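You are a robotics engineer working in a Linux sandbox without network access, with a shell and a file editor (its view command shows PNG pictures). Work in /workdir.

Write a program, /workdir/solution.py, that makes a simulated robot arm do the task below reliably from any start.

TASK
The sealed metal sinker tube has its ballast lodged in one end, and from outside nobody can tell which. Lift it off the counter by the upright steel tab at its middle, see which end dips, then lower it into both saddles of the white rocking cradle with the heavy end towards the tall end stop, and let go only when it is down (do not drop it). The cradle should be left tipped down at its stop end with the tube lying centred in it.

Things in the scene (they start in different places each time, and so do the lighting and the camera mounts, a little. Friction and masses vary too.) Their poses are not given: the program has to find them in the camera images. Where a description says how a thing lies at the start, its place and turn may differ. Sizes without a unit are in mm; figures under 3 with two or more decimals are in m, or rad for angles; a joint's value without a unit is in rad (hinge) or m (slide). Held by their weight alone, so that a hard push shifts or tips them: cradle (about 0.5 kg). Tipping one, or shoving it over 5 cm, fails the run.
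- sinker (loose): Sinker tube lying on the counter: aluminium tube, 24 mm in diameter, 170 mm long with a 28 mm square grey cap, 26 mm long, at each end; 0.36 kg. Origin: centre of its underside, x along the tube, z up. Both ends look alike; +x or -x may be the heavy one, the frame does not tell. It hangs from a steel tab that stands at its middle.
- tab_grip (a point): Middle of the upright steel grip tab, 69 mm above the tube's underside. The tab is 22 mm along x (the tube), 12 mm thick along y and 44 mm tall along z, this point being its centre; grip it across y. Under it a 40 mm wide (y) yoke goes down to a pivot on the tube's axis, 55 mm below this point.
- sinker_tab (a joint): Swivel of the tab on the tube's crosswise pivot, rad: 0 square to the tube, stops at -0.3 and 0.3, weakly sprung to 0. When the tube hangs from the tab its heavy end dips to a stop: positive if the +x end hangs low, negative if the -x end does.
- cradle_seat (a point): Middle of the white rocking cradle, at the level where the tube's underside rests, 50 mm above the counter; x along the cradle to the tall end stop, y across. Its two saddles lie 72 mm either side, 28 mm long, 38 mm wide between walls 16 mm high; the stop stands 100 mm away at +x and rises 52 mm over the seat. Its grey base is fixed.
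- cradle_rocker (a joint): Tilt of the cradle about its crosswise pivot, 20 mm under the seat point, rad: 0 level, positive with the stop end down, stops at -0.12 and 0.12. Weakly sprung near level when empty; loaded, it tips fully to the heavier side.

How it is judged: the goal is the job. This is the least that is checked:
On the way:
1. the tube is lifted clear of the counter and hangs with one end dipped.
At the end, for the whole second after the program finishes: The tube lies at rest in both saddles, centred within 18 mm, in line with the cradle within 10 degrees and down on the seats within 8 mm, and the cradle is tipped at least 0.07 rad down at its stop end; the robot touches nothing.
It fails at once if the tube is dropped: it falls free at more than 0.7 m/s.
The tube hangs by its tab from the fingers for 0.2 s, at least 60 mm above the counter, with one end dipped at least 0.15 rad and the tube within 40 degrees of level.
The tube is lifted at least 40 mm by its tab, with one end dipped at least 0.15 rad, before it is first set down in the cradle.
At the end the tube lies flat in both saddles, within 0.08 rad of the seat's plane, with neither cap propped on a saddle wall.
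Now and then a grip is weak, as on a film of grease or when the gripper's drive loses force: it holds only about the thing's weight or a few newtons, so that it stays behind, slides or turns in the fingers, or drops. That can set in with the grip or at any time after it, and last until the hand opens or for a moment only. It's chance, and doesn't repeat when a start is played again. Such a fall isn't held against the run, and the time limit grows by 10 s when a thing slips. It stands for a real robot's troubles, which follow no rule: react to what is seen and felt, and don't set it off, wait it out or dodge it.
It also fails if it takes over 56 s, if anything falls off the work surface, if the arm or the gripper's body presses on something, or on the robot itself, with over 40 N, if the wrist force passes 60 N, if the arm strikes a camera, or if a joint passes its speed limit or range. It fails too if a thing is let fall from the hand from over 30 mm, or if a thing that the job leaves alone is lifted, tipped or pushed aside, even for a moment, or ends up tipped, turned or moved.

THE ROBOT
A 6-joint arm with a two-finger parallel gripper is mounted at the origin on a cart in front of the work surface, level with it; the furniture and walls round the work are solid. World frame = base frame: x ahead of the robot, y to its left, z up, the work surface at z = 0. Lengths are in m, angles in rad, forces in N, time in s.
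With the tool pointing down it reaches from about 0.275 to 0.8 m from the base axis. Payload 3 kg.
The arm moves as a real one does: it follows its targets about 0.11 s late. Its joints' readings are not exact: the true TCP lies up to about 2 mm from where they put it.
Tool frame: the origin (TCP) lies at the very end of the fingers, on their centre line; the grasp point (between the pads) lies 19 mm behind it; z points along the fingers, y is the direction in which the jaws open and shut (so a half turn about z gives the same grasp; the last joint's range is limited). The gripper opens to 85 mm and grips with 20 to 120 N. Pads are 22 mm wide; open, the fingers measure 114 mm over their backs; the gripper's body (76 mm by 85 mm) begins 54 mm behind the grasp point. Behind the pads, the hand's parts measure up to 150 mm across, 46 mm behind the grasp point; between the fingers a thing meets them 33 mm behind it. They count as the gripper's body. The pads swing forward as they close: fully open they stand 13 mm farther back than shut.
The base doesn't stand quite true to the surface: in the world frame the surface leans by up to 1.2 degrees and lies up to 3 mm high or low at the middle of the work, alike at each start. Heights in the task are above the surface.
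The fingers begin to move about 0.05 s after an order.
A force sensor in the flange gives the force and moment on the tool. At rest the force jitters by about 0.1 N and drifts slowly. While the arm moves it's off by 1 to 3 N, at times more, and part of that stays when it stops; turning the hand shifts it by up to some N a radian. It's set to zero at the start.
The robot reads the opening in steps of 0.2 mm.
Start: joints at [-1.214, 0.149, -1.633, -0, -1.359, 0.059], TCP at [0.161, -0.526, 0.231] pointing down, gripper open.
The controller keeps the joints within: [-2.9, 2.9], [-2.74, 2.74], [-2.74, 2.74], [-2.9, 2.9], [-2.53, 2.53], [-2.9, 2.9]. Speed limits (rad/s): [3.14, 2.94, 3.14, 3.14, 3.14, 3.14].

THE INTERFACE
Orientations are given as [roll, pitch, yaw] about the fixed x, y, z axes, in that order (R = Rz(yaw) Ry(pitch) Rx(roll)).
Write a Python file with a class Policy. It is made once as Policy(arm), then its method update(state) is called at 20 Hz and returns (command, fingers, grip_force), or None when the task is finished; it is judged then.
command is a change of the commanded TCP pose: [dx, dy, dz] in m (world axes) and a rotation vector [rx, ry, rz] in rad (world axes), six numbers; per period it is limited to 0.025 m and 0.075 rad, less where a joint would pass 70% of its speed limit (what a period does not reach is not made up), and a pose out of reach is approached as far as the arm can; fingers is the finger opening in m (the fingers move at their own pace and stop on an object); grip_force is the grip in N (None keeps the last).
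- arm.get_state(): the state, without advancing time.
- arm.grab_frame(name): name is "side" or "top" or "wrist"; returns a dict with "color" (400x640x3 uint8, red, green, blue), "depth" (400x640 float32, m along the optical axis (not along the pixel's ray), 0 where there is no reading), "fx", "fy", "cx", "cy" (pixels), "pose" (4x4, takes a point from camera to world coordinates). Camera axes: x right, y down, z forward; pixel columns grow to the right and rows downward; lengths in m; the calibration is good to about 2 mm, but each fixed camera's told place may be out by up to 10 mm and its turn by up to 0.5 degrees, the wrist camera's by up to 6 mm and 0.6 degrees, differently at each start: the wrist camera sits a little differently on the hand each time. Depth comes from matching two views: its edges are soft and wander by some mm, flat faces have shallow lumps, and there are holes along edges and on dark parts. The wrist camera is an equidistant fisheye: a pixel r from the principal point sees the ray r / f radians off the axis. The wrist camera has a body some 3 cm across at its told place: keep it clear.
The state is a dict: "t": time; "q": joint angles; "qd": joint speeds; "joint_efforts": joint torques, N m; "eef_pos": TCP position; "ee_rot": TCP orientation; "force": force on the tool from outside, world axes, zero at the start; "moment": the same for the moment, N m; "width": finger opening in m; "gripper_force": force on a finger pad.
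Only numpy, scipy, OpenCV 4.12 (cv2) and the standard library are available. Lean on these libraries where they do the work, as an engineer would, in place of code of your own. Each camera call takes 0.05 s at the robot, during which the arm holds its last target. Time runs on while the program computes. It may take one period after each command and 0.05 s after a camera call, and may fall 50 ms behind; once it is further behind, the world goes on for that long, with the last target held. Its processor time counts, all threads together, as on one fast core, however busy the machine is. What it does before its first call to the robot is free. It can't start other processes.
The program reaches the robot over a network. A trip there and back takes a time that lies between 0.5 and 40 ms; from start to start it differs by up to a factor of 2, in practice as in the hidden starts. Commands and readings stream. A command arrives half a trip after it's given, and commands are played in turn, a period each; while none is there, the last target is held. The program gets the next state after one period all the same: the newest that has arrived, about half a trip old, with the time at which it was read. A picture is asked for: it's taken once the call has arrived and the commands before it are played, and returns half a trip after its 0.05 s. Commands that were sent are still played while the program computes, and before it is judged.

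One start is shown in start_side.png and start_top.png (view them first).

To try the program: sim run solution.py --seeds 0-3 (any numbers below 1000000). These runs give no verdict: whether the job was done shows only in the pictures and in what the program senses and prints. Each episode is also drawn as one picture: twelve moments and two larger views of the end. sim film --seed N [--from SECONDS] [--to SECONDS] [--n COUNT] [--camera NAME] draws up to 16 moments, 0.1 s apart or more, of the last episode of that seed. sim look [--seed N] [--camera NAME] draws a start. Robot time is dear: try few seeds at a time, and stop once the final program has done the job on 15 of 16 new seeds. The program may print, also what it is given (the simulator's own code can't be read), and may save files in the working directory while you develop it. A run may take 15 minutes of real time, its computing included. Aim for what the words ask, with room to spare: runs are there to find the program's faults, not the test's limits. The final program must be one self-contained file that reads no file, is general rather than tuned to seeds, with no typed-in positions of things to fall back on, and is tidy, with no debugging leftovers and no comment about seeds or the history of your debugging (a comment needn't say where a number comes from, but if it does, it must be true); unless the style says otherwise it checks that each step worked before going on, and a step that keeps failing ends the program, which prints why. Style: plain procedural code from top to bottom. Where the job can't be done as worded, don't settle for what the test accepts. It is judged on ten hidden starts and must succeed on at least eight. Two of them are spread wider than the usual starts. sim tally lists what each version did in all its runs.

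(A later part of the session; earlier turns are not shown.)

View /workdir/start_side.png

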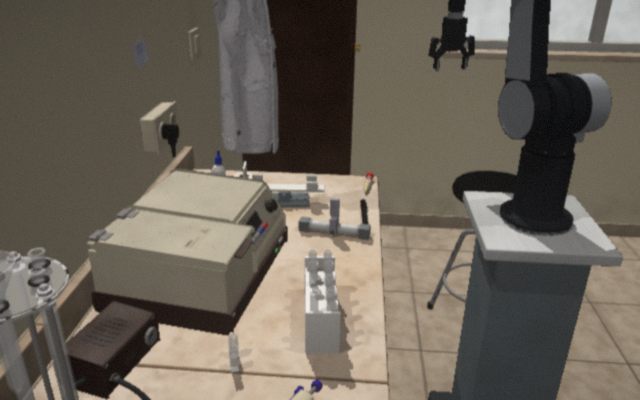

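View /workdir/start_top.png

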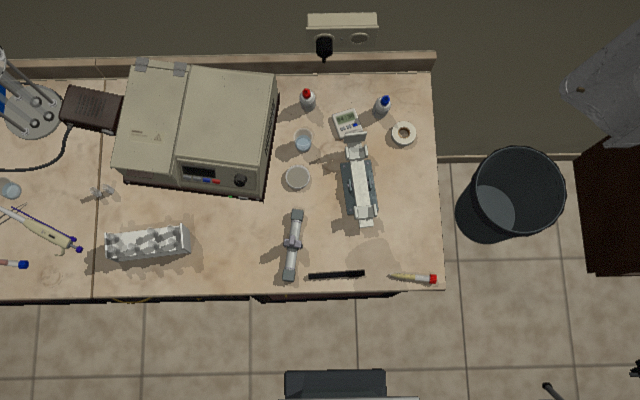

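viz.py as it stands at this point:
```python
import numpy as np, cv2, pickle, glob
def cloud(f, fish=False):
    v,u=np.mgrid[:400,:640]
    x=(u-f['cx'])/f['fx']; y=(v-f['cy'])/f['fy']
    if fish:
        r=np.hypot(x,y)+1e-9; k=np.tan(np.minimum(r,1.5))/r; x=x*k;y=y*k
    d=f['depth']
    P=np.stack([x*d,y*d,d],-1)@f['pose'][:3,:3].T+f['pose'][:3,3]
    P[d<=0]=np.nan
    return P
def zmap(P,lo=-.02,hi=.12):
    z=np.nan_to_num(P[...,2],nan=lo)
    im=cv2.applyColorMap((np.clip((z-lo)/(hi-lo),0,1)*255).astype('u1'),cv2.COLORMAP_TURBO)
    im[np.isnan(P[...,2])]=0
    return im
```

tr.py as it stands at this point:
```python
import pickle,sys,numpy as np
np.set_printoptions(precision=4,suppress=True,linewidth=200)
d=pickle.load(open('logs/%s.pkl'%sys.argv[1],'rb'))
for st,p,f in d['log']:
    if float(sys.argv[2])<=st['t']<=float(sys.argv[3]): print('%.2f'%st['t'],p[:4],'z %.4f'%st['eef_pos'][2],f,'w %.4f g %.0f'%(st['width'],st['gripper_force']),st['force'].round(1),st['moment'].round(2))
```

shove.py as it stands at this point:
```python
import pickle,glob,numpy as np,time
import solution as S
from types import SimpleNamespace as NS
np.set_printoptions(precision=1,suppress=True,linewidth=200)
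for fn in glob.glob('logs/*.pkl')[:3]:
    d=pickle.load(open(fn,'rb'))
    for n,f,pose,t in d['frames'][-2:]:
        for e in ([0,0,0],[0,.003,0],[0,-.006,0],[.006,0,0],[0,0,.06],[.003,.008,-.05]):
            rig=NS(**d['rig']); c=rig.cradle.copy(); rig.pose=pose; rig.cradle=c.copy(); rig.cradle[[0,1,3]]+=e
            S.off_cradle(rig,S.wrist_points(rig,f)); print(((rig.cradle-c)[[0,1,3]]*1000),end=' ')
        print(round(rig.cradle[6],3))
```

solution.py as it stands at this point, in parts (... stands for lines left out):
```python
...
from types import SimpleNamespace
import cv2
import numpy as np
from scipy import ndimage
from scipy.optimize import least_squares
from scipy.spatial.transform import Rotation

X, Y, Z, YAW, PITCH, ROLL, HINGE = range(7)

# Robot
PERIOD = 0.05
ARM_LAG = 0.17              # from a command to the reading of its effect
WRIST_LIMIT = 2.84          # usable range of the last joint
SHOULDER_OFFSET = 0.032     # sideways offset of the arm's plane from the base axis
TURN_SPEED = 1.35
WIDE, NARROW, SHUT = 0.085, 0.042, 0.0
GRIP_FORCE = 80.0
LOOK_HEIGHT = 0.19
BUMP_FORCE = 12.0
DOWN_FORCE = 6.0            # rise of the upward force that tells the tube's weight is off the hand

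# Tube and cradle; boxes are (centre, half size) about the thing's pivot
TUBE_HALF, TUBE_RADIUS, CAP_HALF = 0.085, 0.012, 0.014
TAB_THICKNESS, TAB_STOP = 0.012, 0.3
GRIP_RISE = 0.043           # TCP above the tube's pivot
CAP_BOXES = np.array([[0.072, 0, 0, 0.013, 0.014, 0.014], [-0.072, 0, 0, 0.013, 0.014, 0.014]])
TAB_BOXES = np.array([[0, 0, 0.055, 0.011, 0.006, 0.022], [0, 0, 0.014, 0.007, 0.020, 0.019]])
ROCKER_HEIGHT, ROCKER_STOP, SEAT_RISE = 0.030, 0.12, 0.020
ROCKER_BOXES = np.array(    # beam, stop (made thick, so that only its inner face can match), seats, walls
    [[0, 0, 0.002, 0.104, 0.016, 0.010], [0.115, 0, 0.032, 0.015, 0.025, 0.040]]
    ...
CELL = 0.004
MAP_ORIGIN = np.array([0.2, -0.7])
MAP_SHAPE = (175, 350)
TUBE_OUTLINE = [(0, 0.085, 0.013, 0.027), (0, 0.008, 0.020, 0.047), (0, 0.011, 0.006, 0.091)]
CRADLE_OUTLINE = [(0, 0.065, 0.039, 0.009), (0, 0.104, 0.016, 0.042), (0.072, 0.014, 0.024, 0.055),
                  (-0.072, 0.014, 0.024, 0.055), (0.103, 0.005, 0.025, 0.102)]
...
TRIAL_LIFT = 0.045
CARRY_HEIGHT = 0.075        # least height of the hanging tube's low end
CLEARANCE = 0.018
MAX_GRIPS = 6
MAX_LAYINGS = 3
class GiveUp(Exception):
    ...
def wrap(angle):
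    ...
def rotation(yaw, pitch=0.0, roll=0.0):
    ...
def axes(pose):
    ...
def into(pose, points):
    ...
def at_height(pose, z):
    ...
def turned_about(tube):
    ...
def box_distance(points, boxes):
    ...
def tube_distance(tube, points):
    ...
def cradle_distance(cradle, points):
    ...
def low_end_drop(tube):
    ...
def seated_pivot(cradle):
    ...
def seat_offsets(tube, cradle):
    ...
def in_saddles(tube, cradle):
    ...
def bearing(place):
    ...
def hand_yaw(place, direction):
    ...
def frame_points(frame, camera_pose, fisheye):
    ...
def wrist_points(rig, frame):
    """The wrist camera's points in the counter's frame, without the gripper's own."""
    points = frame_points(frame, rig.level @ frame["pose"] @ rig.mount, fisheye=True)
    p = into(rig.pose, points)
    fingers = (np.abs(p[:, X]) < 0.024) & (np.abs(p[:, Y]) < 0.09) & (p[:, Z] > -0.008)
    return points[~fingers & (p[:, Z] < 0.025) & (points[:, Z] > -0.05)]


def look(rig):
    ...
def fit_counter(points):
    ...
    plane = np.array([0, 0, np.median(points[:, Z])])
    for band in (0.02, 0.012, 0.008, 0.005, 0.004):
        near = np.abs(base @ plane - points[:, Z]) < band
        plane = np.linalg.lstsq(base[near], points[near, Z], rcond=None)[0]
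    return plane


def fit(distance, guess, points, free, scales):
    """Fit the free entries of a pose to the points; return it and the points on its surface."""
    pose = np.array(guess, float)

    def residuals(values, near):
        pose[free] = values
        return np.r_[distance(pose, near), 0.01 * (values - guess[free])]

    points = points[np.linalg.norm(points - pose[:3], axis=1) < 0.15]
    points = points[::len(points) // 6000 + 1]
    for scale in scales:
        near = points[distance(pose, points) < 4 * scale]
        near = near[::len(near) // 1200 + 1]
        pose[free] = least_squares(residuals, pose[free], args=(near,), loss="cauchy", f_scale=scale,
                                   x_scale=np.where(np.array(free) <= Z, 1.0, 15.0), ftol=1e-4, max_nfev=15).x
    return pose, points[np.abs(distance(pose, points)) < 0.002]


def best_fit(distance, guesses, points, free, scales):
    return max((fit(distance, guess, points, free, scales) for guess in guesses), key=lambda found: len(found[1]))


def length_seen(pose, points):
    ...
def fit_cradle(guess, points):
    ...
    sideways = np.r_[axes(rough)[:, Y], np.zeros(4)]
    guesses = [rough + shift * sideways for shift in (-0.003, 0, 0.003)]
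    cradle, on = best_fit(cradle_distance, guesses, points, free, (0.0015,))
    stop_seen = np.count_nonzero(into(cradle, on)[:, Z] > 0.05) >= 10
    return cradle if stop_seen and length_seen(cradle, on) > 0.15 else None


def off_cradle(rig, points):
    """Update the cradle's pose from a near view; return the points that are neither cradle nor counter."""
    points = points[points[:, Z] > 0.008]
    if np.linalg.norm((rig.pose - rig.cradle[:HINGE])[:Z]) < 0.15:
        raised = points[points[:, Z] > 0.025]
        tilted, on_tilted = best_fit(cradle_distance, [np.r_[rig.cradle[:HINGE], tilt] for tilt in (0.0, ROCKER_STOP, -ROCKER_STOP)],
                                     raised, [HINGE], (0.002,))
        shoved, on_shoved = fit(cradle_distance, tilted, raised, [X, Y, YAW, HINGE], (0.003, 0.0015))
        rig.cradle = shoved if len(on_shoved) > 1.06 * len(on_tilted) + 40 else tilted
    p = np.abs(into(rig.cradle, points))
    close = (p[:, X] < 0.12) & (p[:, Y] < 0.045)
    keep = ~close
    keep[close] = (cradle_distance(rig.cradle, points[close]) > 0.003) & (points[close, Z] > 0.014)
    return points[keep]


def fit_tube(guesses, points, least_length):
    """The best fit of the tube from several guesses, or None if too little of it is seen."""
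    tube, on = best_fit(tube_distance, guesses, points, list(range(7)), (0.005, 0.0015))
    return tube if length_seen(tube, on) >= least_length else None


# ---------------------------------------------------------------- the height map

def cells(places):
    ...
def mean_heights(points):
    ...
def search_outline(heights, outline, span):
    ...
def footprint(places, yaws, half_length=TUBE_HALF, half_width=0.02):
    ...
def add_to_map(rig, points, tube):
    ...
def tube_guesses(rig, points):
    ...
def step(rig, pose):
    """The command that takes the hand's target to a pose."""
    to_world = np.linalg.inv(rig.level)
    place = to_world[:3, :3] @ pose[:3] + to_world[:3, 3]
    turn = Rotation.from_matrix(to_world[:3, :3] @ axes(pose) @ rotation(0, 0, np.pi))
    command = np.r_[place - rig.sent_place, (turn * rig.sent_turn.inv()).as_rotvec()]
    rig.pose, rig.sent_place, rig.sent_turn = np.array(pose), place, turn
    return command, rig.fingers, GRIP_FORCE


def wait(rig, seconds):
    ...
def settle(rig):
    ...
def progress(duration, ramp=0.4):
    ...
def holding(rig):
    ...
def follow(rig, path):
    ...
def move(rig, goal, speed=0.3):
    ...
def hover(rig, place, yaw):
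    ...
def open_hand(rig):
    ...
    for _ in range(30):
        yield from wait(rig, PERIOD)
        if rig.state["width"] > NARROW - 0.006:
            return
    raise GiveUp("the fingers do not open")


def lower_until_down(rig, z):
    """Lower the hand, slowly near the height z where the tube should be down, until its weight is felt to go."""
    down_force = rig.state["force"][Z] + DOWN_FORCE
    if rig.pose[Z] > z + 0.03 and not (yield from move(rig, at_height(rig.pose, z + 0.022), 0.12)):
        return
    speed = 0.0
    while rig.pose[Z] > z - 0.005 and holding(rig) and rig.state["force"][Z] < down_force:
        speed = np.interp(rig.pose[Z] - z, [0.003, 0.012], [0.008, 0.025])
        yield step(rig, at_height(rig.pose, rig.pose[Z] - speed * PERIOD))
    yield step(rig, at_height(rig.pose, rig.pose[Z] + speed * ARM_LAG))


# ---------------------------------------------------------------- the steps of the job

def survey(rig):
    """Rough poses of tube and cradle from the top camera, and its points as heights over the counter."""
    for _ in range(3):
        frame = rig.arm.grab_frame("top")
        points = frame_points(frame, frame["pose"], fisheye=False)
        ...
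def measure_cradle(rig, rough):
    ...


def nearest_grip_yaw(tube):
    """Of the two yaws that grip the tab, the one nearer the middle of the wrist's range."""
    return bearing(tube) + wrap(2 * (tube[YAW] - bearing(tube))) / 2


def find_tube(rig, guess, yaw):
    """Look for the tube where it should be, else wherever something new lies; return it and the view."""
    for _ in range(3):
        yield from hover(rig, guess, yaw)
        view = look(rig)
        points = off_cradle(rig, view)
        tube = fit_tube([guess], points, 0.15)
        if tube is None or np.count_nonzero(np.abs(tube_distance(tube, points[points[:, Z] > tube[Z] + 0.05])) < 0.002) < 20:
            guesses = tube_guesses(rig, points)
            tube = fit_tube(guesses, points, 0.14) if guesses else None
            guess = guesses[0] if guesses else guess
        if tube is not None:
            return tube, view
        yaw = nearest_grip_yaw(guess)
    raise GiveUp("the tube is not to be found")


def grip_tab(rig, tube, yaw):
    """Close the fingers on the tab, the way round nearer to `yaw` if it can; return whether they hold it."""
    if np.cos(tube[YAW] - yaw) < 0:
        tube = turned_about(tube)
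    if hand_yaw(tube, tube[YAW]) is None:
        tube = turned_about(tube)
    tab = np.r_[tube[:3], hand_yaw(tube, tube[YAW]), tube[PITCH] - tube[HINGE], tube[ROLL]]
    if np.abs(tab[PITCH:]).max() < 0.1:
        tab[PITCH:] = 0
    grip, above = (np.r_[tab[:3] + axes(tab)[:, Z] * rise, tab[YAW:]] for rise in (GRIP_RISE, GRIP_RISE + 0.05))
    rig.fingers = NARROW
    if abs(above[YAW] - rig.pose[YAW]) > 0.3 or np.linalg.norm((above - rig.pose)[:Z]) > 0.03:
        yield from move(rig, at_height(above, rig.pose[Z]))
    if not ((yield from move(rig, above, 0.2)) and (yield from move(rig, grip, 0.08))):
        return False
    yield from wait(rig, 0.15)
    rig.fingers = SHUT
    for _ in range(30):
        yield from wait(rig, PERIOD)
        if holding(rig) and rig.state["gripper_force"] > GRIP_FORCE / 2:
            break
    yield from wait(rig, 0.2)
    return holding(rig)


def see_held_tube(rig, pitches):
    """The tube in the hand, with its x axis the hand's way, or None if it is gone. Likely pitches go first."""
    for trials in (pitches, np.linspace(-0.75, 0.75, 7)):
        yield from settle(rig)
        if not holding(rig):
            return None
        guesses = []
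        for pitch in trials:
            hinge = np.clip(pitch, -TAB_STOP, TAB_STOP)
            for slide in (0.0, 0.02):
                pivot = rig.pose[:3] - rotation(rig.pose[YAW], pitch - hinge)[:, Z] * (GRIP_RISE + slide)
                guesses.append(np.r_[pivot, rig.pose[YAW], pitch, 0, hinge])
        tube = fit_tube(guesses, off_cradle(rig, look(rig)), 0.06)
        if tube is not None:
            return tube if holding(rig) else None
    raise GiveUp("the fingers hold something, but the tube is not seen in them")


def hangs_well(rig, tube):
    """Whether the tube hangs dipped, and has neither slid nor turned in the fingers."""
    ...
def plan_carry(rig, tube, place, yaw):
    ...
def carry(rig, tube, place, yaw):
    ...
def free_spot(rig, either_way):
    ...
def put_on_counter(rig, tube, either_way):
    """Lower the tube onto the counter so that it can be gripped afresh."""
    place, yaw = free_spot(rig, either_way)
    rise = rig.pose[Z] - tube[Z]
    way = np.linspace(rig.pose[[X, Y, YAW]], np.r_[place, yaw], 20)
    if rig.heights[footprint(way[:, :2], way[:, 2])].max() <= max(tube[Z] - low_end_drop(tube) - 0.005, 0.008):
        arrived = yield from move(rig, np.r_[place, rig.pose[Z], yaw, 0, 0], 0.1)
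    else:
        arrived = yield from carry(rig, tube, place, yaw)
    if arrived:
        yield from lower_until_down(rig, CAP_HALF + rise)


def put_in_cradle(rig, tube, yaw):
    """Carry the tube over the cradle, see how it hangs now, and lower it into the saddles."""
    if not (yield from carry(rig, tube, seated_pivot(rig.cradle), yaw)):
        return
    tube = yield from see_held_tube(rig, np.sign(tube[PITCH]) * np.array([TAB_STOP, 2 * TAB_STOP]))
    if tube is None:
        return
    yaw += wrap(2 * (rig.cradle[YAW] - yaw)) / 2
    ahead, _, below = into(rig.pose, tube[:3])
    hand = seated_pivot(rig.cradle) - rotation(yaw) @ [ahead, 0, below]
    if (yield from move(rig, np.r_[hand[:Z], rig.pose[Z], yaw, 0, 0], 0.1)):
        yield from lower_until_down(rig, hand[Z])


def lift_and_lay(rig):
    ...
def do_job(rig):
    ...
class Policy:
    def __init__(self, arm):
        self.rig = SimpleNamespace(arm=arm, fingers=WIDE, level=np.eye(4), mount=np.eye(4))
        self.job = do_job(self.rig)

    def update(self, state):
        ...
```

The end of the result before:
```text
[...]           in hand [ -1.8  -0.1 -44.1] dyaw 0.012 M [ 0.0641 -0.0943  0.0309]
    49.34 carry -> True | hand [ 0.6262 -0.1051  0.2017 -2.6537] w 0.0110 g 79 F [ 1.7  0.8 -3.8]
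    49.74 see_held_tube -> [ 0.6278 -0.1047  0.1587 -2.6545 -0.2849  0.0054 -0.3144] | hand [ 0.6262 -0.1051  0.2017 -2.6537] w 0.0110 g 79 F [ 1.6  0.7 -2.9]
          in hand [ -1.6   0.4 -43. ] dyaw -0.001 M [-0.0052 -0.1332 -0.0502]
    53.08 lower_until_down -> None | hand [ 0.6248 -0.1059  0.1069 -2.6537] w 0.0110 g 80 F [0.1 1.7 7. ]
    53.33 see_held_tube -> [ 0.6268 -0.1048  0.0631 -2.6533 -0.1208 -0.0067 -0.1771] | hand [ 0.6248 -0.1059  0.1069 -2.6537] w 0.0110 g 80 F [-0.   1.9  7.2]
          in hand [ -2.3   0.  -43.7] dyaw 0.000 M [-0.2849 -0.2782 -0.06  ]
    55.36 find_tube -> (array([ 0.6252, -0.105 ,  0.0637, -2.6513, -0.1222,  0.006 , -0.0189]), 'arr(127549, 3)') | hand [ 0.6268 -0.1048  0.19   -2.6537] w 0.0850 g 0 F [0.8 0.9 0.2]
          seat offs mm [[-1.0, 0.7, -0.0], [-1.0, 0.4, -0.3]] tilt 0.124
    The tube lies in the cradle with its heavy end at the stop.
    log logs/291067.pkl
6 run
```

```bash
cd /workdir; cat > ih.py <<'E'
import pickle,numpy as np,cv2
import solution as S
from types import SimpleNamespace as NS
np.set_printoptions(precision=4,suppress=True,linewidth=200)
d=pickle.load(open('logs/291067.pkl','rb')); rig=NS(**d['rig'])
n,f,pose,t=d['frames'][4]; rig.pose=pose; print(t,rig.mount[:3,3])
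P=S.off_cradle(rig,S.wrist_points(rig,f))
for pitch in(-.3,.3):
  for sl in (0,.02):
    g=np.r_[pose[:2],pose[2]-.043-sl,pose[3],pitch,0,pitch]
    p,on=S.fit(S.tube_distance,g,P,list(range(7)),(.005,.0015)); print(p,len(on),S.length_seen(p,on))
q=S.into(pose,P); q=q[(abs(q[:,0])<.12)&(abs(q[:,1])<.06)]
im=np.zeros((400,1500,3),'u1')
col=cv2.applyColorMap((np.clip((q[:,2]+.09)/.12,0,1)*255).astype('u1'),cv2.COLORMAP_TURBO)[:,0]
for (x,y,z),c in zip(q,col):
    im[int(200-y*3000),int(375+x*3000)]=c; im[int(100-z*3000),int(1125+x*3000)]=c
from viz import *
cv2.imwrite('m.png',np.vstack([im,np.hstack([f['color'][...,::-1],zmap(cloud(f,True)),np.zeros((400,220,3),'u1')])]))
E
python3 ih.py; python3 tr.py 291067 13.2 13.95
```

View /workdir/m.png

```text
11.7667 [ 0.0029 -0.0036 -0.0006]
[ 0.4681  0.2476  0.0568  1.1136 -0.2949  0.0037 -0.3189] 2093 0.09
[ 0.4567  0.2595  0.0759  0.8129 -0.4414  0.135   0.0776] 2245 0.09
[ 0.4763  0.2663  0.0861  0.7805 -0.3268 -0.6726  0.471 ] 989 0.09
[ 0.4592  0.2307  0.0734  1.0947  0.4725 -0.0611 -0.7885] 1517 0.06
13.21 [0.4687 0.2488 0.0609 1.1132] z 0.0654 0.0 w 0.0110 g 79 [ 1.1 -1.3 -2. ] [0.07 0.   0.  ]
13.26 [0.4687 0.2488 0.0597 1.1132] z 0.0619 0.0 w 0.0110 g 79 [ 2.9 -0.9 -3.5] [0.1  0.04 0.07]
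13.31 [0.4687 0.2488 0.0584 1.1132] z 0.0600 0.0 w 0.0110 g 79 [ 2.1 -1.2 -3. ] [0.11 0.02 0.04]
13.36 [0.4687 0.2488 0.0572 1.1132] z 0.0591 0.0 w 0.0110 g 79 [ 2.2 -1.3 -3. ] [0.13 0.06 0.04]
13.41 [0.4687 0.2488 0.0559 1.1132] z 0.0586 0.0 w 0.0110 g 79 [ 1.8 -1.4 -2.5] [0.09 0.16 0.03]
13.46 [0.4687 0.2488 0.0547 1.1132] z 0.0578 0.0 w 0.0110 g 79 [ 2.1 -1.3 -1.8] [0.08 0.13 0.03]
13.51 [0.4687 0.2488 0.0534 1.1132] z 0.0568 0.0 w 0.0110 g 79 [ 2.  -0.9 -1.6] [0.09 0.08 0.03]
13.56 [0.4687 0.2488 0.0522 1.1132] z 0.0555 0.0 w 0.0110 g 79 [ 2.3 -0.9 -1.2] [0.06 0.02 0.05]
13.61 [0.4687 0.2488 0.0509 1.1132] z 0.0541 0.0 w 0.0110 g 79 [ 2.1 -1.4 -1.7] [0.1  0.   0.04]
13.66 [0.4687 0.2488 0.0552 1.1132] z 0.0534 0.0 w 0.0110 g 85 [-2.4 -4.2 39.9] [-0.44  0.91  0.04]
13.71 [0.4687 0.2488 0.0552 1.1132] z 0.0533 0.0 w 0.0110 g 86 [-3.4 -4.3 48.7] [-0.42  1.14  0.04]
13.76 [0.4687 0.2488 0.0552 1.1132] z 0.0533 0.0 w 0.0110 g 87 [-4.8 -4.7 50. ] [-0.5   1.43  0.03]
13.81 [0.4687 0.2488 0.0552 1.1132] z 0.0533 0.0 w 0.0110 g 87 [-4.7 -4.7 49.8] [-0.51  1.42  0.04]
13.86 [0.4687 0.2488 0.0552 1.1132] z 0.0533 0.0 w 0.0110 g 87 [-4.8 -4.7 49.8] [-0.52  1.43  0.04]
13.91 [0.4687 0.2488 0.0552 1.1132] z 0.0533 0.0 w 0.0110 g 87 [-4.3 -4.6 50.2] [-0.52  1.43  0.05]
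```

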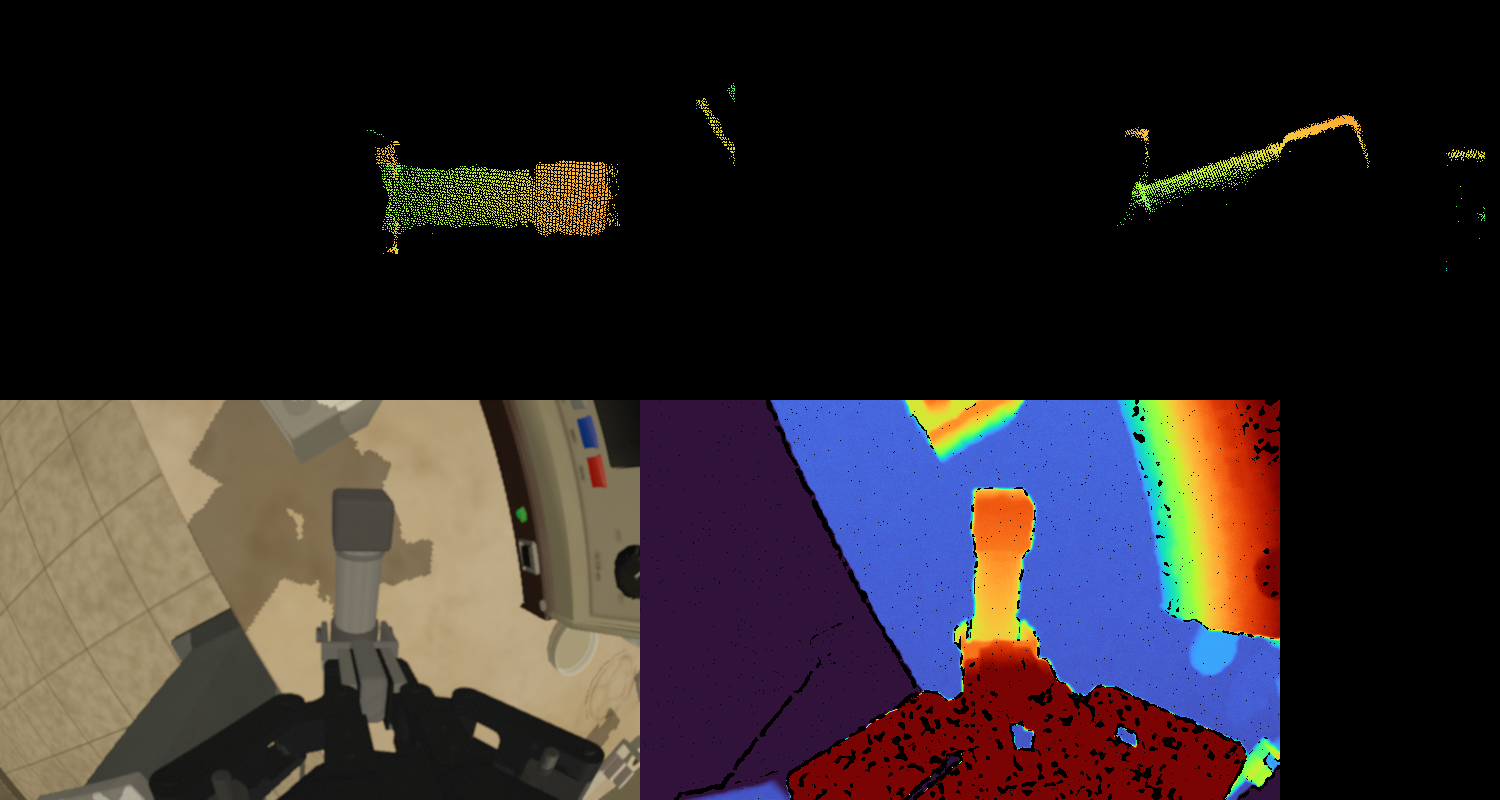

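```bash
cd /workdir; cat > ed.py <<'E'
import re
s=open('solution.py').read()
def rep(name,new):
    global s
    m=re.search(r'^def %s\(.*?(?=^\n\n(def |class |# ---))'%name,s,re.S|re.M)
    assert m,name
    s=s[:m.start()]+new.lstrip('\n')+s[m.end():]
def sub(a,b):
    global s
    assert s.count(a)==1,(s.count(a),a)
    s=s.replace(a,b)
def save(): open('solution.py','w').write(s)
E
python3 - <<'E'
import ed
from ed import rep,sub
rep('fit','''
def fit(distance, guess, points, free, scales):
    """Fit the free entries of a pose to the points; return it and the points on its top and sides."""
    pose = np.array(guess, float)

    def residuals(values, near):
        pose[free] = values
        return np.r_[distance(pose, near), 0.01 * (values - guess[free])]

    points = points[np.linalg.norm(points - pose[:3], axis=1) < 0.15]
    for scale in scales:
        near = points[distance(pose, points) < 4 * scale]
        near = near[::len(near) // 1200 + 1]
        pose[free] = least_squares(residuals, pose[free], args=(near,), loss="cauchy", f_scale=scale,
                                   x_scale=np.where(np.array(free) <= Z, 1.0, 15.0), ftol=1e-4, max_nfev=15).x
    on = points[np.abs(distance(pose, points)) < 0.002]
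    return pose, on[distance(pose, on + [0, 0, 0.005]) > -0.002]
''')
sub('''    return points[~fingers & (p[:, Z] < 0.025) & (points[:, Z] > -0.05)]''','''    return points[~fingers & (p[:, Z] < 0.025) & (points[:, Z] > -0.05)][::2]''')
rep('off_cradle','''
def off_cradle(rig, points):
    """The points that are neither cradle nor counter. A view from near updates the cradle's tilt and,
    with the hand empty, its place if it has been shoved."""
    points = points[points[:, Z] > 0.008]
    if np.linalg.norm(rig.pose[:Z] - rig.cradle[:Z]) < 0.15:
        raised = points[points[:, Z] > 0.025]
        guesses = [np.r_[rig.cradle[:HINGE], tilt] for tilt in (0.0, ROCKER_STOP, -ROCKER_STOP)]
        rig.cradle, on = best_fit(cradle_distance, guesses, raised, [HINGE], (0.002,))
        if rig.fingers != SHUT:
            shoved, on_shoved = fit(cradle_distance, rig.cradle, raised, [X, Y, YAW, HINGE], (0.003, 0.0015))
            if len(on_shoved) > 1.06 * len(on) + 40:
                rig.cradle = shoved
    p = np.abs(into(rig.cradle, points))
    close = (p[:, X] < 0.12) & (p[:, Y] < 0.045)
    keep = ~close
    keep[close] = (cradle_distance(rig.cradle, points[close]) > 0.003) & (points[close, Z] > 0.014)
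    return points[keep]
''')
rep('fit_tube','''
def fit_loose_tube(guesses, points):
    """The tube's best fit from several guesses, or None unless most of its length and its tab are seen."""
    tube, on = best_fit(tube_distance, guesses, points, list(range(7)), (0.005, 0.0015))
    tab_seen = np.count_nonzero(into(tube, on)[:, Z] > 0.045) >= 15
    return tube if tab_seen and length_seen(tube, on) > 0.115 else None


def fit_held_tube(hand, pitches, points):
    """The tube as it hangs from a level hand, or None. The pads fix its yaw and roll."""
    guesses = []
    for pitch in pitches:
        hinge = np.clip(pitch, -TAB_STOP, TAB_STOP)
        for slide in (0.0, 0.02):
            pivot = hand[:3] - rotation(hand[YAW], pitch - hinge)[:, Z] * (GRIP_RISE + slide)
            guesses.append(np.r_[pivot, hand[YAW], pitch, 0, hinge])
    points = points[np.abs(into(hand, points)[:, Y]) < 0.024]
    tube, on = best_fit(tube_distance, guesses, points, [X, Y, Z, PITCH, HINGE], (0.005, 0.0015))
    _, aside, below = into(hand, tube[:3])
    return tube if abs(aside) < 0.006 and below < -0.028 and length_seen(tube, on) > 0.055 else None
''')
rep('see_held_tube','''
def see_held_tube(rig, pitches):
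    """The tube in the hand, with its x axis the hand's way, or None if it is gone. Likely pitches go first."""
    for trials in (pitches, np.linspace(-0.75, 0.75, 7)):
        yield from settle(rig)
        if not holding(rig):
            return None
        tube = fit_held_tube(rig.pose, trials, off_cradle(rig, look(rig)))
        yield from wait(rig, PERIOD)
        if not holding(rig):
            return None
        if tube is not None:
            return tube
    raise GiveUp("the fingers hold something, but the tube is not seen in them")
''')
rep('find_tube','''
def find_tube(rig, guess, yaw):
    """Look for the tube where it should be, else wherever something new lies; return it and the view."""
    for _ in range(4):
        yield from hover(rig, guess, yaw)
        view = look(rig)
        points = off_cradle(rig, view)
        tube = fit_loose_tube([guess], points)
        if tube is None:
            guesses = tube_guesses(rig, points)
            if guesses:
                guess, tube = guesses[0], fit_loose_tube(guesses, points)
        if tube is not None:
            return tube, view
        yaw += np.copysign(np.pi / 2, bearing(guess) - yaw)
    raise GiveUp("the tube is not to be found")
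''')
rep('lower_until_down','''
def lower_until_down(rig, z):
    """Lower the hand, slowly near the height z where the tube should be down, until its weight is felt to go.
    The arm is stiff, so the grip is eased to let the tab give in the fingers if it is down early."""
    down_force = rig.state["force"][Z] + DOWN_FORCE
    rig.grip = LANDING_GRIP
    if rig.pose[Z] < z + 0.03 or (yield from move(rig, at_height(rig.pose, z + 0.02), 0.09)):
        speed = 0.0
        while rig.pose[Z] > z - 0.005 and holding(rig) and rig.state["force"][Z] < down_force:
            speed = np.interp(rig.pose[Z] - z, [0.002, 0.008], [0.008, 0.016])
            yield step(rig, at_height(rig.pose, rig.pose[Z] - speed * PERIOD))
        yield step(rig, at_height(rig.pose, rig.pose[Z] + speed * ARM_LAG))
    rig.grip = GRIP
''')
sub("ARM_LAG = 0.17","ARM_LAG = 0.21")
sub("GRIP_FORCE = 80.0","GRIP, LANDING_GRIP = 60.0, 30.0")
sub("return command, rig.fingers, GRIP_FORCE","return command, rig.fingers, rig.grip")
sub("> GRIP_FORCE / 2","> GRIP / 2")
sub("fingers=WIDE,","fingers=WIDE, grip=GRIP,")
ed.save()
E
cat > replay.py <<'E'
import pickle,glob,numpy as np,time
import solution as S
from types import SimpleNamespace as NS
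np.set_printoptions(precision=3,suppress=True,linewidth=200)
for fn in sorted(glob.glob('logs/*.pkl')):
    d=pickle.load(open(fn,'rb')); out=[]
    for n,f,pose,t in d['frames'][3:]:
        rig=NS(**d['rig']); rig.pose=pose; rig.fingers=[l[2] for l in d['log'] if l[0]['t']<t][-1]
        P=S.off_cradle(rig,S.wrist_points(rig,f))
        if rig.fingers==0:
            a=S.fit_held_tube(pose,np.linspace(-.75,.75,7),P); out.append('held None' if a is None else 'h%s %.2f'%((S.into(pose,a[:3])*1000).round(0),a[4]))
        else:
            g=S.tube_guesses(rig,P); a=S.fit_loose_tube(g,P) if g else None
            out.append('loose None' if a is None else 'L%s'%a[2:])
    print(fn,*out)
E
python3 replay.py
cat > inj_tail.py <<'E'

_Q=Policy
class Policy(_Q):
    n=0
    def update(s,st):
        r=_Q.update(s,st)
        if r is None: return r
        if not hasattr(s,'delay'): s.delay=int(s.frames[0][1]['pose'][0,3]*1e6)%55+14
        if s.n or (s.rig.fingers==0 and s.rig.pose[2]>.105): s.n+=1
        if s.n==s.delay: print('DROP at',st['t'],s.rig.pose)
        if s.delay<=s.n<s.delay+5 and s.rig.fingers==0: return r[0],.0135,r[2]
        return r
E
cat solution.py dbg_tail.py > dbg.py; cat dbg.py inj_tail.py > inj.py;  sim run inj.py --seeds 10-15 | grep -v -e open_hand -e "in hand"
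```

```text
logs/277050.pkl L[ 0.013 -2.908 -0.002  0.008 -0.021] h[ -1.  -1. -44.] -0.30 h[ -1.   1. -44.] -0.29 h[ -2.  -0. -44.] -0.12 loose None
logs/278215.pkl L[0.013 1.336 0.001 0.011 0.002] h[ -1.  -0. -44.] -0.30 h[ -2.  -0. -42.] -0.30 h[ -2.  -0. -43.] -0.12 L[ 0.064  2.597 -0.122  0.014 -0.044]
logs/278351.pkl L[ 0.013  1.791  0.002 -0.021 -0.005] h[ -1.  -0. -43.] -0.30 h[ -1.   0. -44.] -0.30 h[ -2.   0. -43.] -0.12 L[ 0.064  2.575 -0.122  0.008 -0.043]
logs/284181.pkl L[ 0.013 -2.844 -0.002 -0.015 -0.018] h[ -1.   0. -44.] -0.29 h[ -2.  -1. -43.] 0.01 L[ 0.013 -2.446 -0.003 -0.005  0.014] h[ -1.  -0. -43.] 0.31 h[ -1.  -1. -43.] 0.31 h[ -1.  -0. -43.] 0.13 loose None
logs/289218.pkl L[ 0.013  1.672 -0.002  0.016  0.004] h[ -1.   0. -43.] 0.32 h[ -1.  -1. -43.] 0.31 L[ 0.063  2.864 -0.121  0.004  0.01 ]
logs/291067.pkl L[ 0.013  1.115  0.003 -0.005  0.01 ] h[ -1.  -0. -44.] -0.30 h[ -2.  -1. -43.] 0.01 L[0.013 1.121 0.003 0.021 0.016] h[ -2.  -0. -44.] -0.30 h[ -2.  -0. -43.] 0.01 L[ 0.013  1.124  0.005  0.023 -0.003] h[ -1.   0. -44.] -0.29 h[ -1.  -1. -43.] 0.01 L[0.013 1.121 0.004 0.011 0.016] h[ -2.  -0. -44.] -0.29 h[ -2.  -1. -43.] 0.01 L[ 0.013  1.119  0.004 -0.008  0.007] h[ -2.   0. -44.] -0.29 h[ -2.   0. -43.] -0.29 h[ -2.   0. -44.] -0.12 L[ 0.064 -2.645 -0.123  0.003 -0.02 ]
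logs/300185.pkl L[ 0.013  2.028  0.002 -0.002  0.   ] h[  0.   0. -43.] 0.31 h[  0.  -0. -42.] 0.31 h[  0.  -1. -43.] 0.13 L[ 0.064 -2.786 -0.123  0.011 -0.044]
logs/302916.pkl L[ 0.013  2.792 -0.001 -0.015 -0.009] h[ -1.  -0. -43.] -0.30 L[ 0.013  2.803 -0.005  0.023 -0.002] h[  0.   0. -43.] 0.31 h[ -0.  -0. -42.] 0.31 L[ 0.064 -3.004 -0.122  0.001 -0.047]
logs/304074.pkl L[0.013 0.824 0.007 0.015 0.019] h[ -2.  -1. -44.] 0.04 L[ 0.013  1.033  0.005 -0.005  0.018] h[  0.  -1. -42.] 0.31 h[ -1.  -1. -44.] 0.31 L[ 0.063 -2.863 -0.123 -0.015  0.002]
seed 10: ran (32.99 s, 2.05 s of it while the program computed)
  peaks (forces smoothed over 0.04 s; joint_speed as a share of its limit): {'wrist_N': 8.15, 'joint_speed': 0.5}
  printed:
     6.08 measure_cradle -> [ 0.6227 -0.1069  0.03    0.4887  0.      0.     -0.0155] | hand [ 0.6287 -0.1039  0.1945  1.9897] w 0.0850 g 0 F [ 2.8 -0.4 -0.6]
     8.28 find_tube -> (array([ 0.4688,  0.2485,  0.0129,  1.1126,  0.0061, -0.0056,  0.0041]), 'arr(57366, 3)') | hand [0.4667 0.2531 0.19   1.1519] w 0.0850 g 0 F [ 2.2 -1.6  0.2]
    10.87 grip_tab -> True | hand [0.4688 0.2485 0.0559 1.1126] w 0.0112 g 63 F [ 2.2 -2.5  7.6]
    12.40 see_held_tube -> [ 0.4685  0.2473  0.0569  1.1126 -0.2954  0.     -0.3271] | hand [0.4688 0.2485 0.1009 1.1126] w 0.0112 g 62 F [ 2.  -1.5 -3.6]
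    DROP at 13.55 [0.4748 0.235  0.1571 1.0005 0.     0.    ]
    13.95 carry -> False | hand [0.4961 0.1872 0.1571 0.6045] w 0.0063 g 0 F [ 0.8 -1.1 -0.7]
    14.35 see_held_tube -> None | hand [0.4961 0.1872 0.1571 0.6045] w 0.0000 g 0 F [ 0.6 -0.9 -0.5]
    The tube slipped from the fingers.
    15.85 find_tube -> (array([ 0.4807,  0.2425,  0.0132,  0.9561,  0.004 ,  0.0139, -0.0215]), 'arr(66250, 3)') | hand [0.4961 0.1872 0.19   0.6045] w 0.0850 g 0 F [ 1.5 -1.9 -1. ]
    19.25 grip_tab -> True | hand [0.4807 0.2425 0.0562 0.9561] w 0.0112 g 63 F [ 0.2 -2.6  8.5]
    20.77 see_held_tube -> [ 0.4805  0.2419  0.0568  0.9561 -0.2425  0.     -0.315 ] | hand [0.4807 0.2425 0.1012 0.9561] w 0.0112 g 61 F [ 1.2 -1.6 -3.4]
    25.22 carry -> True | hand [ 0.6262 -0.105   0.1984 -2.6529] w 0.0112 g 61 F [ 1.   0.8 -4.1]
    25.91 see_held_tube -> [ 0.6261 -0.105   0.155  -2.6529 -0.2398  0.     -0.3182] | hand [ 0.6262 -0.105   0.1984 -2.6529] w 0.0112 g 61 F [ 0.6  1.2 -3.7]
    29.16 lower_until_down -> None | hand [ 0.6263 -0.1049  0.1077 -2.6529] w 0.0112 g 62 F [-0.4  0.9  6.6]
    29.80 see_held_tube -> [ 0.6264 -0.1045  0.0632 -2.6529 -0.1216  0.     -0.1921] | hand [ 0.6263 -0.1049  0.1077 -2.6529] w 0.0112 g 62 F [-0.5  1.1  6.7]
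    31.45 find_tube -> (array([ 0.6255, -0.1047,  0.0636, -2.657 , -0.124 ,  0.016 , -0.0185]), 'arr(63725, 3)') | hand [ 0.6264 -0.1045  0.19   -2.6529] w 0.0850 g 0 F [ 1.1  1.3 -0.7]
          seat offs mm [[-0.7, 0.3, -0.2], [-0.7, 0.9, -0.3]] tilt 0.125
    The tube lies in the cradle with its heavy end at the stop.
    log logs/291067.pkl
seed 11: ran (32.42 s, 2.27 s of it while the program computed)
  peaks (forces smoothed over 0.04 s; joint_speed as a share of its limit): {'wrist_N': 8.25, 'joint_speed': 0.52}
  printed:
     6.15 measure_cradle -> [ 0.5955 -0.024   0.03    0.5372  0.      0.     -0.0164] | hand [ 0.5925 -0.024   0.1962  2.0944] w 0.0850 g 0 F [-0.3  2.9  0.8]
     8.85 find_tube -> (array([ 0.4941,  0.2719,  0.013 , -0.038 ,  0.0038,  0.0031, -0.0017]), 'arr(72392, 3)') | hand [0.4915 0.276  0.19   0.    ] w 0.0850 g 0 F [ 1.3 -0.   0.6]
    11.49 grip_tab -> True | hand [ 0.4941  0.2719  0.056  -0.038 ] w 0.0113 g 63 F [ 1.5 -0.8  6.8]
    13.05 see_held_tube -> [ 0.4938  0.2711  0.0589 -0.038   0.3151  0.      0.2894] | hand [ 0.4941  0.2719  0.101  -0.038 ] w 0.0112 g 62 F [ 1.9  0.4 -4.4]
    DROP at 14.75 [0.489  0.1666 0.1567 0.528  0.     0.    ]
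    15.15 carry -> False | hand [0.5012 0.1129 0.1584 0.5372] w 0.0063 g 0 F [0.9 2.  1.1]
    15.60 see_held_tube -> None | hand [0.5012 0.1129 0.1584 0.5372] w 0.0000 g 0 F [1.9 1.9 0.4]
    The tube slipped from the fingers.
    17.10 find_tube -> (array([ 0.4785,  0.1553,  0.0137, -2.6914, -0.0036, -0.0027, -0.0417]), 'arr(68238, 3)') | hand [0.5012 0.1129 0.19   0.5372] w 0.0850 g 0 F [ 1.4  1.1 -0.3]
    20.46 grip_tab -> True | hand [0.4785 0.1553 0.0567 0.4502] w 0.0112 g 63 F [1.5 0.5 8.2]
    22.02 see_held_tube -> [0.4777 0.1545 0.0593 0.4502 0.2724 0.     0.2768] | hand [0.4785 0.1553 0.1017 0.4502] w 0.0112 g 61 F [ 1.2  1.5 -3.9]
    24.73 carry -> True | hand [ 0.599  -0.022   0.1991  0.5372] w 0.0112 g 61 F [ 0.9  0.9 -3.7]
    25.35 see_held_tube -> [ 0.598  -0.0231  0.1567  0.5372  0.272   0.      0.2636] | hand [ 0.599  -0.022   0.1991  0.5372] w 0.0112 g 61 F [ 1.7  0.2 -4.1]
    28.60 lower_until_down -> None | hand [ 0.6002 -0.0212  0.107   0.5372] w 0.0112 g 63 F [-1.   2.2  8.6]
    29.23 see_held_tube -> [ 0.5989 -0.0224  0.0645  0.5372  0.1289  0.      0.1052] | hand [ 0.6002 -0.0212  0.107   0.5372] w 0.0112 g 63 F [-1.   2.4  9.2]
    30.88 find_tube -> (array([ 0.6001, -0.0211,  0.0637,  0.5357,  0.1215,  0.0097,  0.0429]), 'arr(73069, 3)') | hand [ 0.5989 -0.0224  0.19    0.5372] w 0.0850 g 0 F [1.6 1.8 0.5]
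          seat offs mm [[1.3, 0.0, 0.2], [1.3, 0.2, -0.0]] tilt 0.123
    The tube lies in the cradle with its heavy end at the stop.
    log logs/277273.pkl
seed 12: ran (31.67 s, 2.13 s of it while the program computed)
  peaks (forces smoothed over 0.04 s; joint_speed as a share of its limit): {'wrist_N': 7.2, 'joint_speed': 0.52}
  printed:
     6.17 measure_cradle -> [ 0.6638 -0.1312  0.03    0.468   0.      0.     -0.0158] | hand [ 0.6727 -0.1239  0.1909  1.9897] w 0.0850 g 0 F [1.6 1.1 0.7]
     8.43 find_tube -> (array([ 0.4706,  0.2436,  0.0127,  0.9221,  0.0022,  0.0124, -0.0234]), 'arr(56696, 3)') | hand [0.4678 0.2448 0.19   0.9425] w 0.0850 g 0 F [ 0.9 -0.7  0. ]
    11.03 grip_tab -> True | hand [0.4706 0.2436 0.0557 0.9221] w 0.0112 g 63 F [ 0.7 -2.   7.6]
    12.55 see_held_tube -> [0.4706 0.2432 0.0586 0.9221 0.3205 0.     0.3271] | hand [0.4706 0.2436 0.1007 0.9221] w 0.0112 g 62 F [ 0.9 -0.7 -4.7]
    DROP at 15.4 [ 0.6024 -0.0063  0.1681  0.9221  0.      0.    ]
    15.80 carry -> False | hand [ 0.6284 -0.0555  0.1866  0.8527] w 0.0063 g 0 F [ 0.9 -0.1 -0.6]
    16.15 see_held_tube -> None | hand [ 0.6284 -0.0555  0.1866  0.8527] w 0.0000 g 0 F [ 0.6 -0.3  0.6]
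    The tube slipped from the fingers.
    17.20 find_tube -> (array([ 0.5961, -0.0273,  0.0138,  0.8508,  0.0019, -0.0238,  0.0487]), 'arr(75647, 3)') | hand [ 0.6284 -0.0555  0.19    0.8527] w 0.0850 g 0 F [ 0.8 -0.4 -0.7]
    20.41 grip_tab -> True | hand [ 0.5961 -0.0273  0.0568  0.8508] w 0.0110 g 63 F [0.9 0.4 6.1]
    22.00 see_held_tube -> [ 0.5949 -0.0278  0.0598  0.8508  0.2536  0.      0.2468] | hand [ 0.5961 -0.0273  0.1018  0.8508] w 0.0110 g 62 F [ 0.7 -0.6 -3.8]
    24.15 carry -> True | hand [ 0.6674 -0.1294  0.1969  0.468 ] w 0.0110 g 62 F [ 0.4  0.1 -3.8]
    24.77 see_held_tube -> [ 0.6664 -0.1316  0.1562  0.468   0.2499  0.      0.2645] | hand [ 0.6674 -0.1294  0.1969  0.468 ] w 0.0110 g 62 F [ 0.9 -0.2 -2.5]
    27.82 lower_until_down -> None | hand [ 0.6691 -0.1285  0.1069  0.468 ] w 0.0110 g 63 F [-1.1  0.2  5.6]
    28.51 see_held_tube -> [ 0.6685 -0.1298  0.0643  0.468   0.1276  0.      0.1396] | hand [ 0.6691 -0.1285  0.1069  0.468 ] w 0.0110 g 63 F [-0.9  0.1  5.1]
    30.16 find_tube -> (array([ 0.6701, -0.1281,  0.0634,  0.468 ,  0.1228,  0.0023,  0.0582]), 'arr(64321, 3)') | hand [ 0.6685 -0.1298  0.19    0.468 ] w 0.0850 g 0 F [ 0.7 -0.8 -0.9]
          seat offs mm [[3.0, -0.1, 0.0], [3.0, -0.1, 0.0]] tilt 0.123
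    The tube lies in the cradle with its heavy end at the stop.
    log logs/280651.pkl
seed 13: ran (33.52 s, 2.44 s of it while the program computed)
  peaks (forces smoothed over 0.04 s; joint_speed as a share of its limit): {'wrist_N': 13.33, 'joint_speed': 0.42}
  printed:
     6.05 measure_cradle -> [ 0.5772 -0.1014  0.03    0.4888  0.      0.     -0.0155] | hand [ 0.5925 -0.096   0.191   2.0944] w 0.0850 g 0 F [4.4 0.7 0.6]
     7.93 find_tube -> (array([0.5535, 0.2286, 0.0125, 1.6171, 0.001 , 0.0079, 0.0059]), 'arr(69382, 3)') | hand [0.5492 0.2346 0.19   1.5708] w 0.0850 g 0 F [ 4.3 -0.9  0.3]
    10.46 grip_tab -> True | hand [0.5535 0.2286 0.0555 1.6171] w 0.0112 g 63 F [ 4.7 -0.5  8.3]
    12.01 see_held_tube -> [ 0.5537  0.2278  0.0574  1.6171 -0.2954  0.     -0.2994] | hand [0.5535 0.2286 0.1005 1.6171] w 0.0112 g 61 F [ 4.1 -0.9 -4.1]
    DROP at 15.3583 [ 0.5805 -0.0991  0.1563 -1.0813  0.      0.    ]
    15.76 carry -> False | hand [ 0.5807 -0.0995  0.1748 -1.4964] w 0.0052 g 0 F [ 1.5  1.2 -0.3]
    16.16 see_held_tube -> None | hand [ 0.5807 -0.0995  0.1748 -1.4964] w 0.0000 g 0 F [ 1.3  0.1 -0.4]
    The tube slipped from the fingers.
    17.61 find_tube -> (array([ 0.5469, -0.0396,  0.0372,  1.6016,  0.2816, -0.0206, -0.0598]), 'arr(71635, 3)') | hand [ 0.5807 -0.0995  0.19   -1.4964] w 0.0850 g 0 F [ 1.   1.2 -0.4]
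          seat offs mm [[-40.3, 130.9, -49.5], [46.2, 6.8, -4.4]] tilt -0.085
    21.18 grip_tab -> True | hand [ 0.5456 -0.0252  0.0777 -1.54  ] w 0.0110 g 63 F [1.1 1.5 0.4]
    22.43 see_held_tube -> [ 0.5479 -0.0392  0.0378 -1.54   -0.2973  0.      0.0097] | hand [ 0.5456 -0.0252  0.0778 -1.54  ] w 0.0110 g 63 F [ 2.   1.4 -0.2]
    25.62 carry -> True | hand [ 0.5807 -0.0995  0.1983 -2.6528] w 0.0110 g 62 F [ 3.2  1.9 -3.9]
    26.34 see_held_tube -> [ 0.5811 -0.0995  0.1542 -2.6528 -0.3051  0.     -0.3017] | hand [ 0.5807 -0.0995  0.1983 -2.6528] w 0.0110 g 62 F [ 2.8  2.5 -3.8]
    29.69 lower_until_down -> None | hand [ 0.5804 -0.0997  0.1075 -2.6528] w 0.0110 g 64 F [1.7 2.8 7.8]
    30.35 see_held_tube -> [ 0.5817 -0.0988  0.0637 -2.6528 -0.1199  0.     -0.1479] | hand [ 0.5804 -0.0997  0.1075 -2.6528] w 0.0110 g 64 F [1.8 2.7 7.9]
    32.00 find_tube -> (array([ 0.5808, -0.0986,  0.0636, -2.6495, -0.1212,  0.011 , -0.0264]), 'arr(59042, 3)') | hand [ 0.5817 -0.0988  0.19   -2.6528] w 0.0850 g 0 F [3.3 2.1 0.6]
          seat offs mm [[0.3, 1.0, 0.3], [0.3, 0.5, -0.5]] tilt 0.126
    The tube lies in the cradle with its heavy end at the stop.
    log logs/302111.pkl
seed 14: ran (18.74 s, 1.47 s of it while the program computed)
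  peaks (forces smoothed over 0.04 s; joint_speed as a share of its limit): {'wrist_N': 8.17, 'joint_speed': 0.42}
  printed:
     6.23 measure_cradle -> [ 0.6486 -0.0364  0.03   -0.0432  0.      0.     -0.0149] | hand [ 0.6605 -0.0241  0.1913  1.5708] w 0.0850 g 0 F [ 0.6  0.7 -0.1]
     7.94 find_tube -> (array([0.4695, 0.1603, 0.0136, 1.4039, 0.0021, 0.0181, 0.0076]), 'arr(63756, 3)') | hand [0.4606 0.1636 0.19   1.3614] w 0.0850 g 0 F [0.8 0.7 0.4]
    10.47 grip_tab -> True | hand [0.4695 0.1603 0.0566 1.4039] w 0.0112 g 63 F [0.7 0.3 7.8]
    11.98 see_held_tube -> [0.4692 0.1591 0.0588 1.4039 0.3147 0.     0.2903] | hand [0.4695 0.1603 0.1016 1.4039] w 0.0112 g 62 F [ 0.6  0.5 -4.4]
    15.08 carry -> True | hand [ 0.6527 -0.0365  0.2024 -0.0432] w 0.0112 g 62 F [ 0.9 -0.7 -3.1]
    DROP at 15.2833 [ 0.6527 -0.0365  0.2024 -0.0432  0.      0.    ]
    15.65 see_held_tube -> [ 0.6515 -0.0371  0.1603 -0.0432  0.3167  0.      0.2894] | hand [ 0.6527 -0.0365  0.2024 -0.0432] w 0.0136 g 0 F [ 0.3  0.4 -0. ]
    16.20 see_held_tube -> None | hand [ 0.6537 -0.0366  0.2024 -0.0432] w 0.0000 g 0 F [ 0.4  0.9 -0.3]
    The tube slipped from the fingers.
    17.20 find_tube -> (array([ 0.649 , -0.0366,  0.0642, -0.0392,  0.1219,  0.0162, -0.0539]), 'arr(75848, 3)') | hand [ 0.6537 -0.0366  0.19   -0.0432] w 0.0850 g 0 F [0.4 0.6 0.2]
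          seat offs mm [[-3.8, 0.0, 0.0], [-3.8, -0.5, -0.1]] tilt 0.123
    The tube lies in the cradle with its heavy end at the stop.
    log logs/277690.pkl
seed 15: ran (18.65 s, 1.5 s of it while the program computed)
  peaks (forces smoothed over 0.04 s; joint_speed as a share of its limit): {'wrist_N': 8.76, 'joint_speed': 0.42}
  printed:
     6.01 measure_cradle -> [ 0.5411 -0.1105  0.03    5.9891  0.      0.     -0.0162] | hand [ 0.5524 -0.108   0.1917  1.2566] w 0.0850 g 0 F [-3.  -3.1  0.4]
     7.88 find_tube -> (array([ 0.4493,  0.1855,  0.0129,  1.9468, -0.0003,  0.0089, -0.0059]), 'arr(58277, 3)') | hand [0.4411 0.1935 0.19   1.9897] w 0.0850 g 0 F [-1.  -3.3  0.7]
    10.42 grip_tab -> True | hand [0.4493 0.1855 0.0559 1.9468] w 0.0112 g 63 F [-2.5 -2.7 10.3]
    12.00 see_held_tube -> [0.4491 0.1856 0.0584 1.9468 0.315  0.     0.3307] | hand [0.4493 0.1855 0.1009 1.9468] w 0.0112 g 61 F [-1.4 -3.3 -3.3]
    DROP at 15.2 [ 0.5446 -0.1105  0.2022 -0.2936  0.      0.    ]
    15.40 carry -> True | hand [ 0.545  -0.1117  0.2022 -0.2941] w 0.0136 g 0 F [-1.3  0.   1.8]
    15.65 see_held_tube -> None | hand [ 0.545  -0.1117  0.2022 -0.2941] w 0.0002 g 0 F [-2.1 -0.   0.6]
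    15.90 see_held_tube -> None | hand [ 0.545  -0.1117  0.2022 -0.2941] w 0.0000 g 0 F [-2.  -0.1  0.4]
    The tube slipped from the fingers.
    16.90 find_tube -> (array([ 0.5479, -0.1108,  0.0636,  2.8319, -0.1213, -0.0162, -0.0026]), 'arr(63844, 3)') | hand [ 0.545  -0.1117  0.19   -0.2941] w 0.0850 g 0 F [-1.2 -0.8  1.1]
          seat offs mm [[2.4, 0.6, 0.4], [2.5, 2.8, -0.0]] tilt 0.124
    The tube lies in the cradle with its heavy end at the stop.
    log logs/284233.pkl
seed 10 drawn, picture: /workdir/pics/film_20_10.png
seed 11 drawn, picture: /workdir/pics/film_20_11.png
seed 12 drawn, picture: /workdir/pics/film_20_12.png
seed 13 drawn, picture: /workdir/pics/film_20_13.png
seed 14 drawn, picture: /workdir/pics/film_20_14.png
seed 15 drawn, picture: /workdir/pics/film_20_15.png
6 run
```

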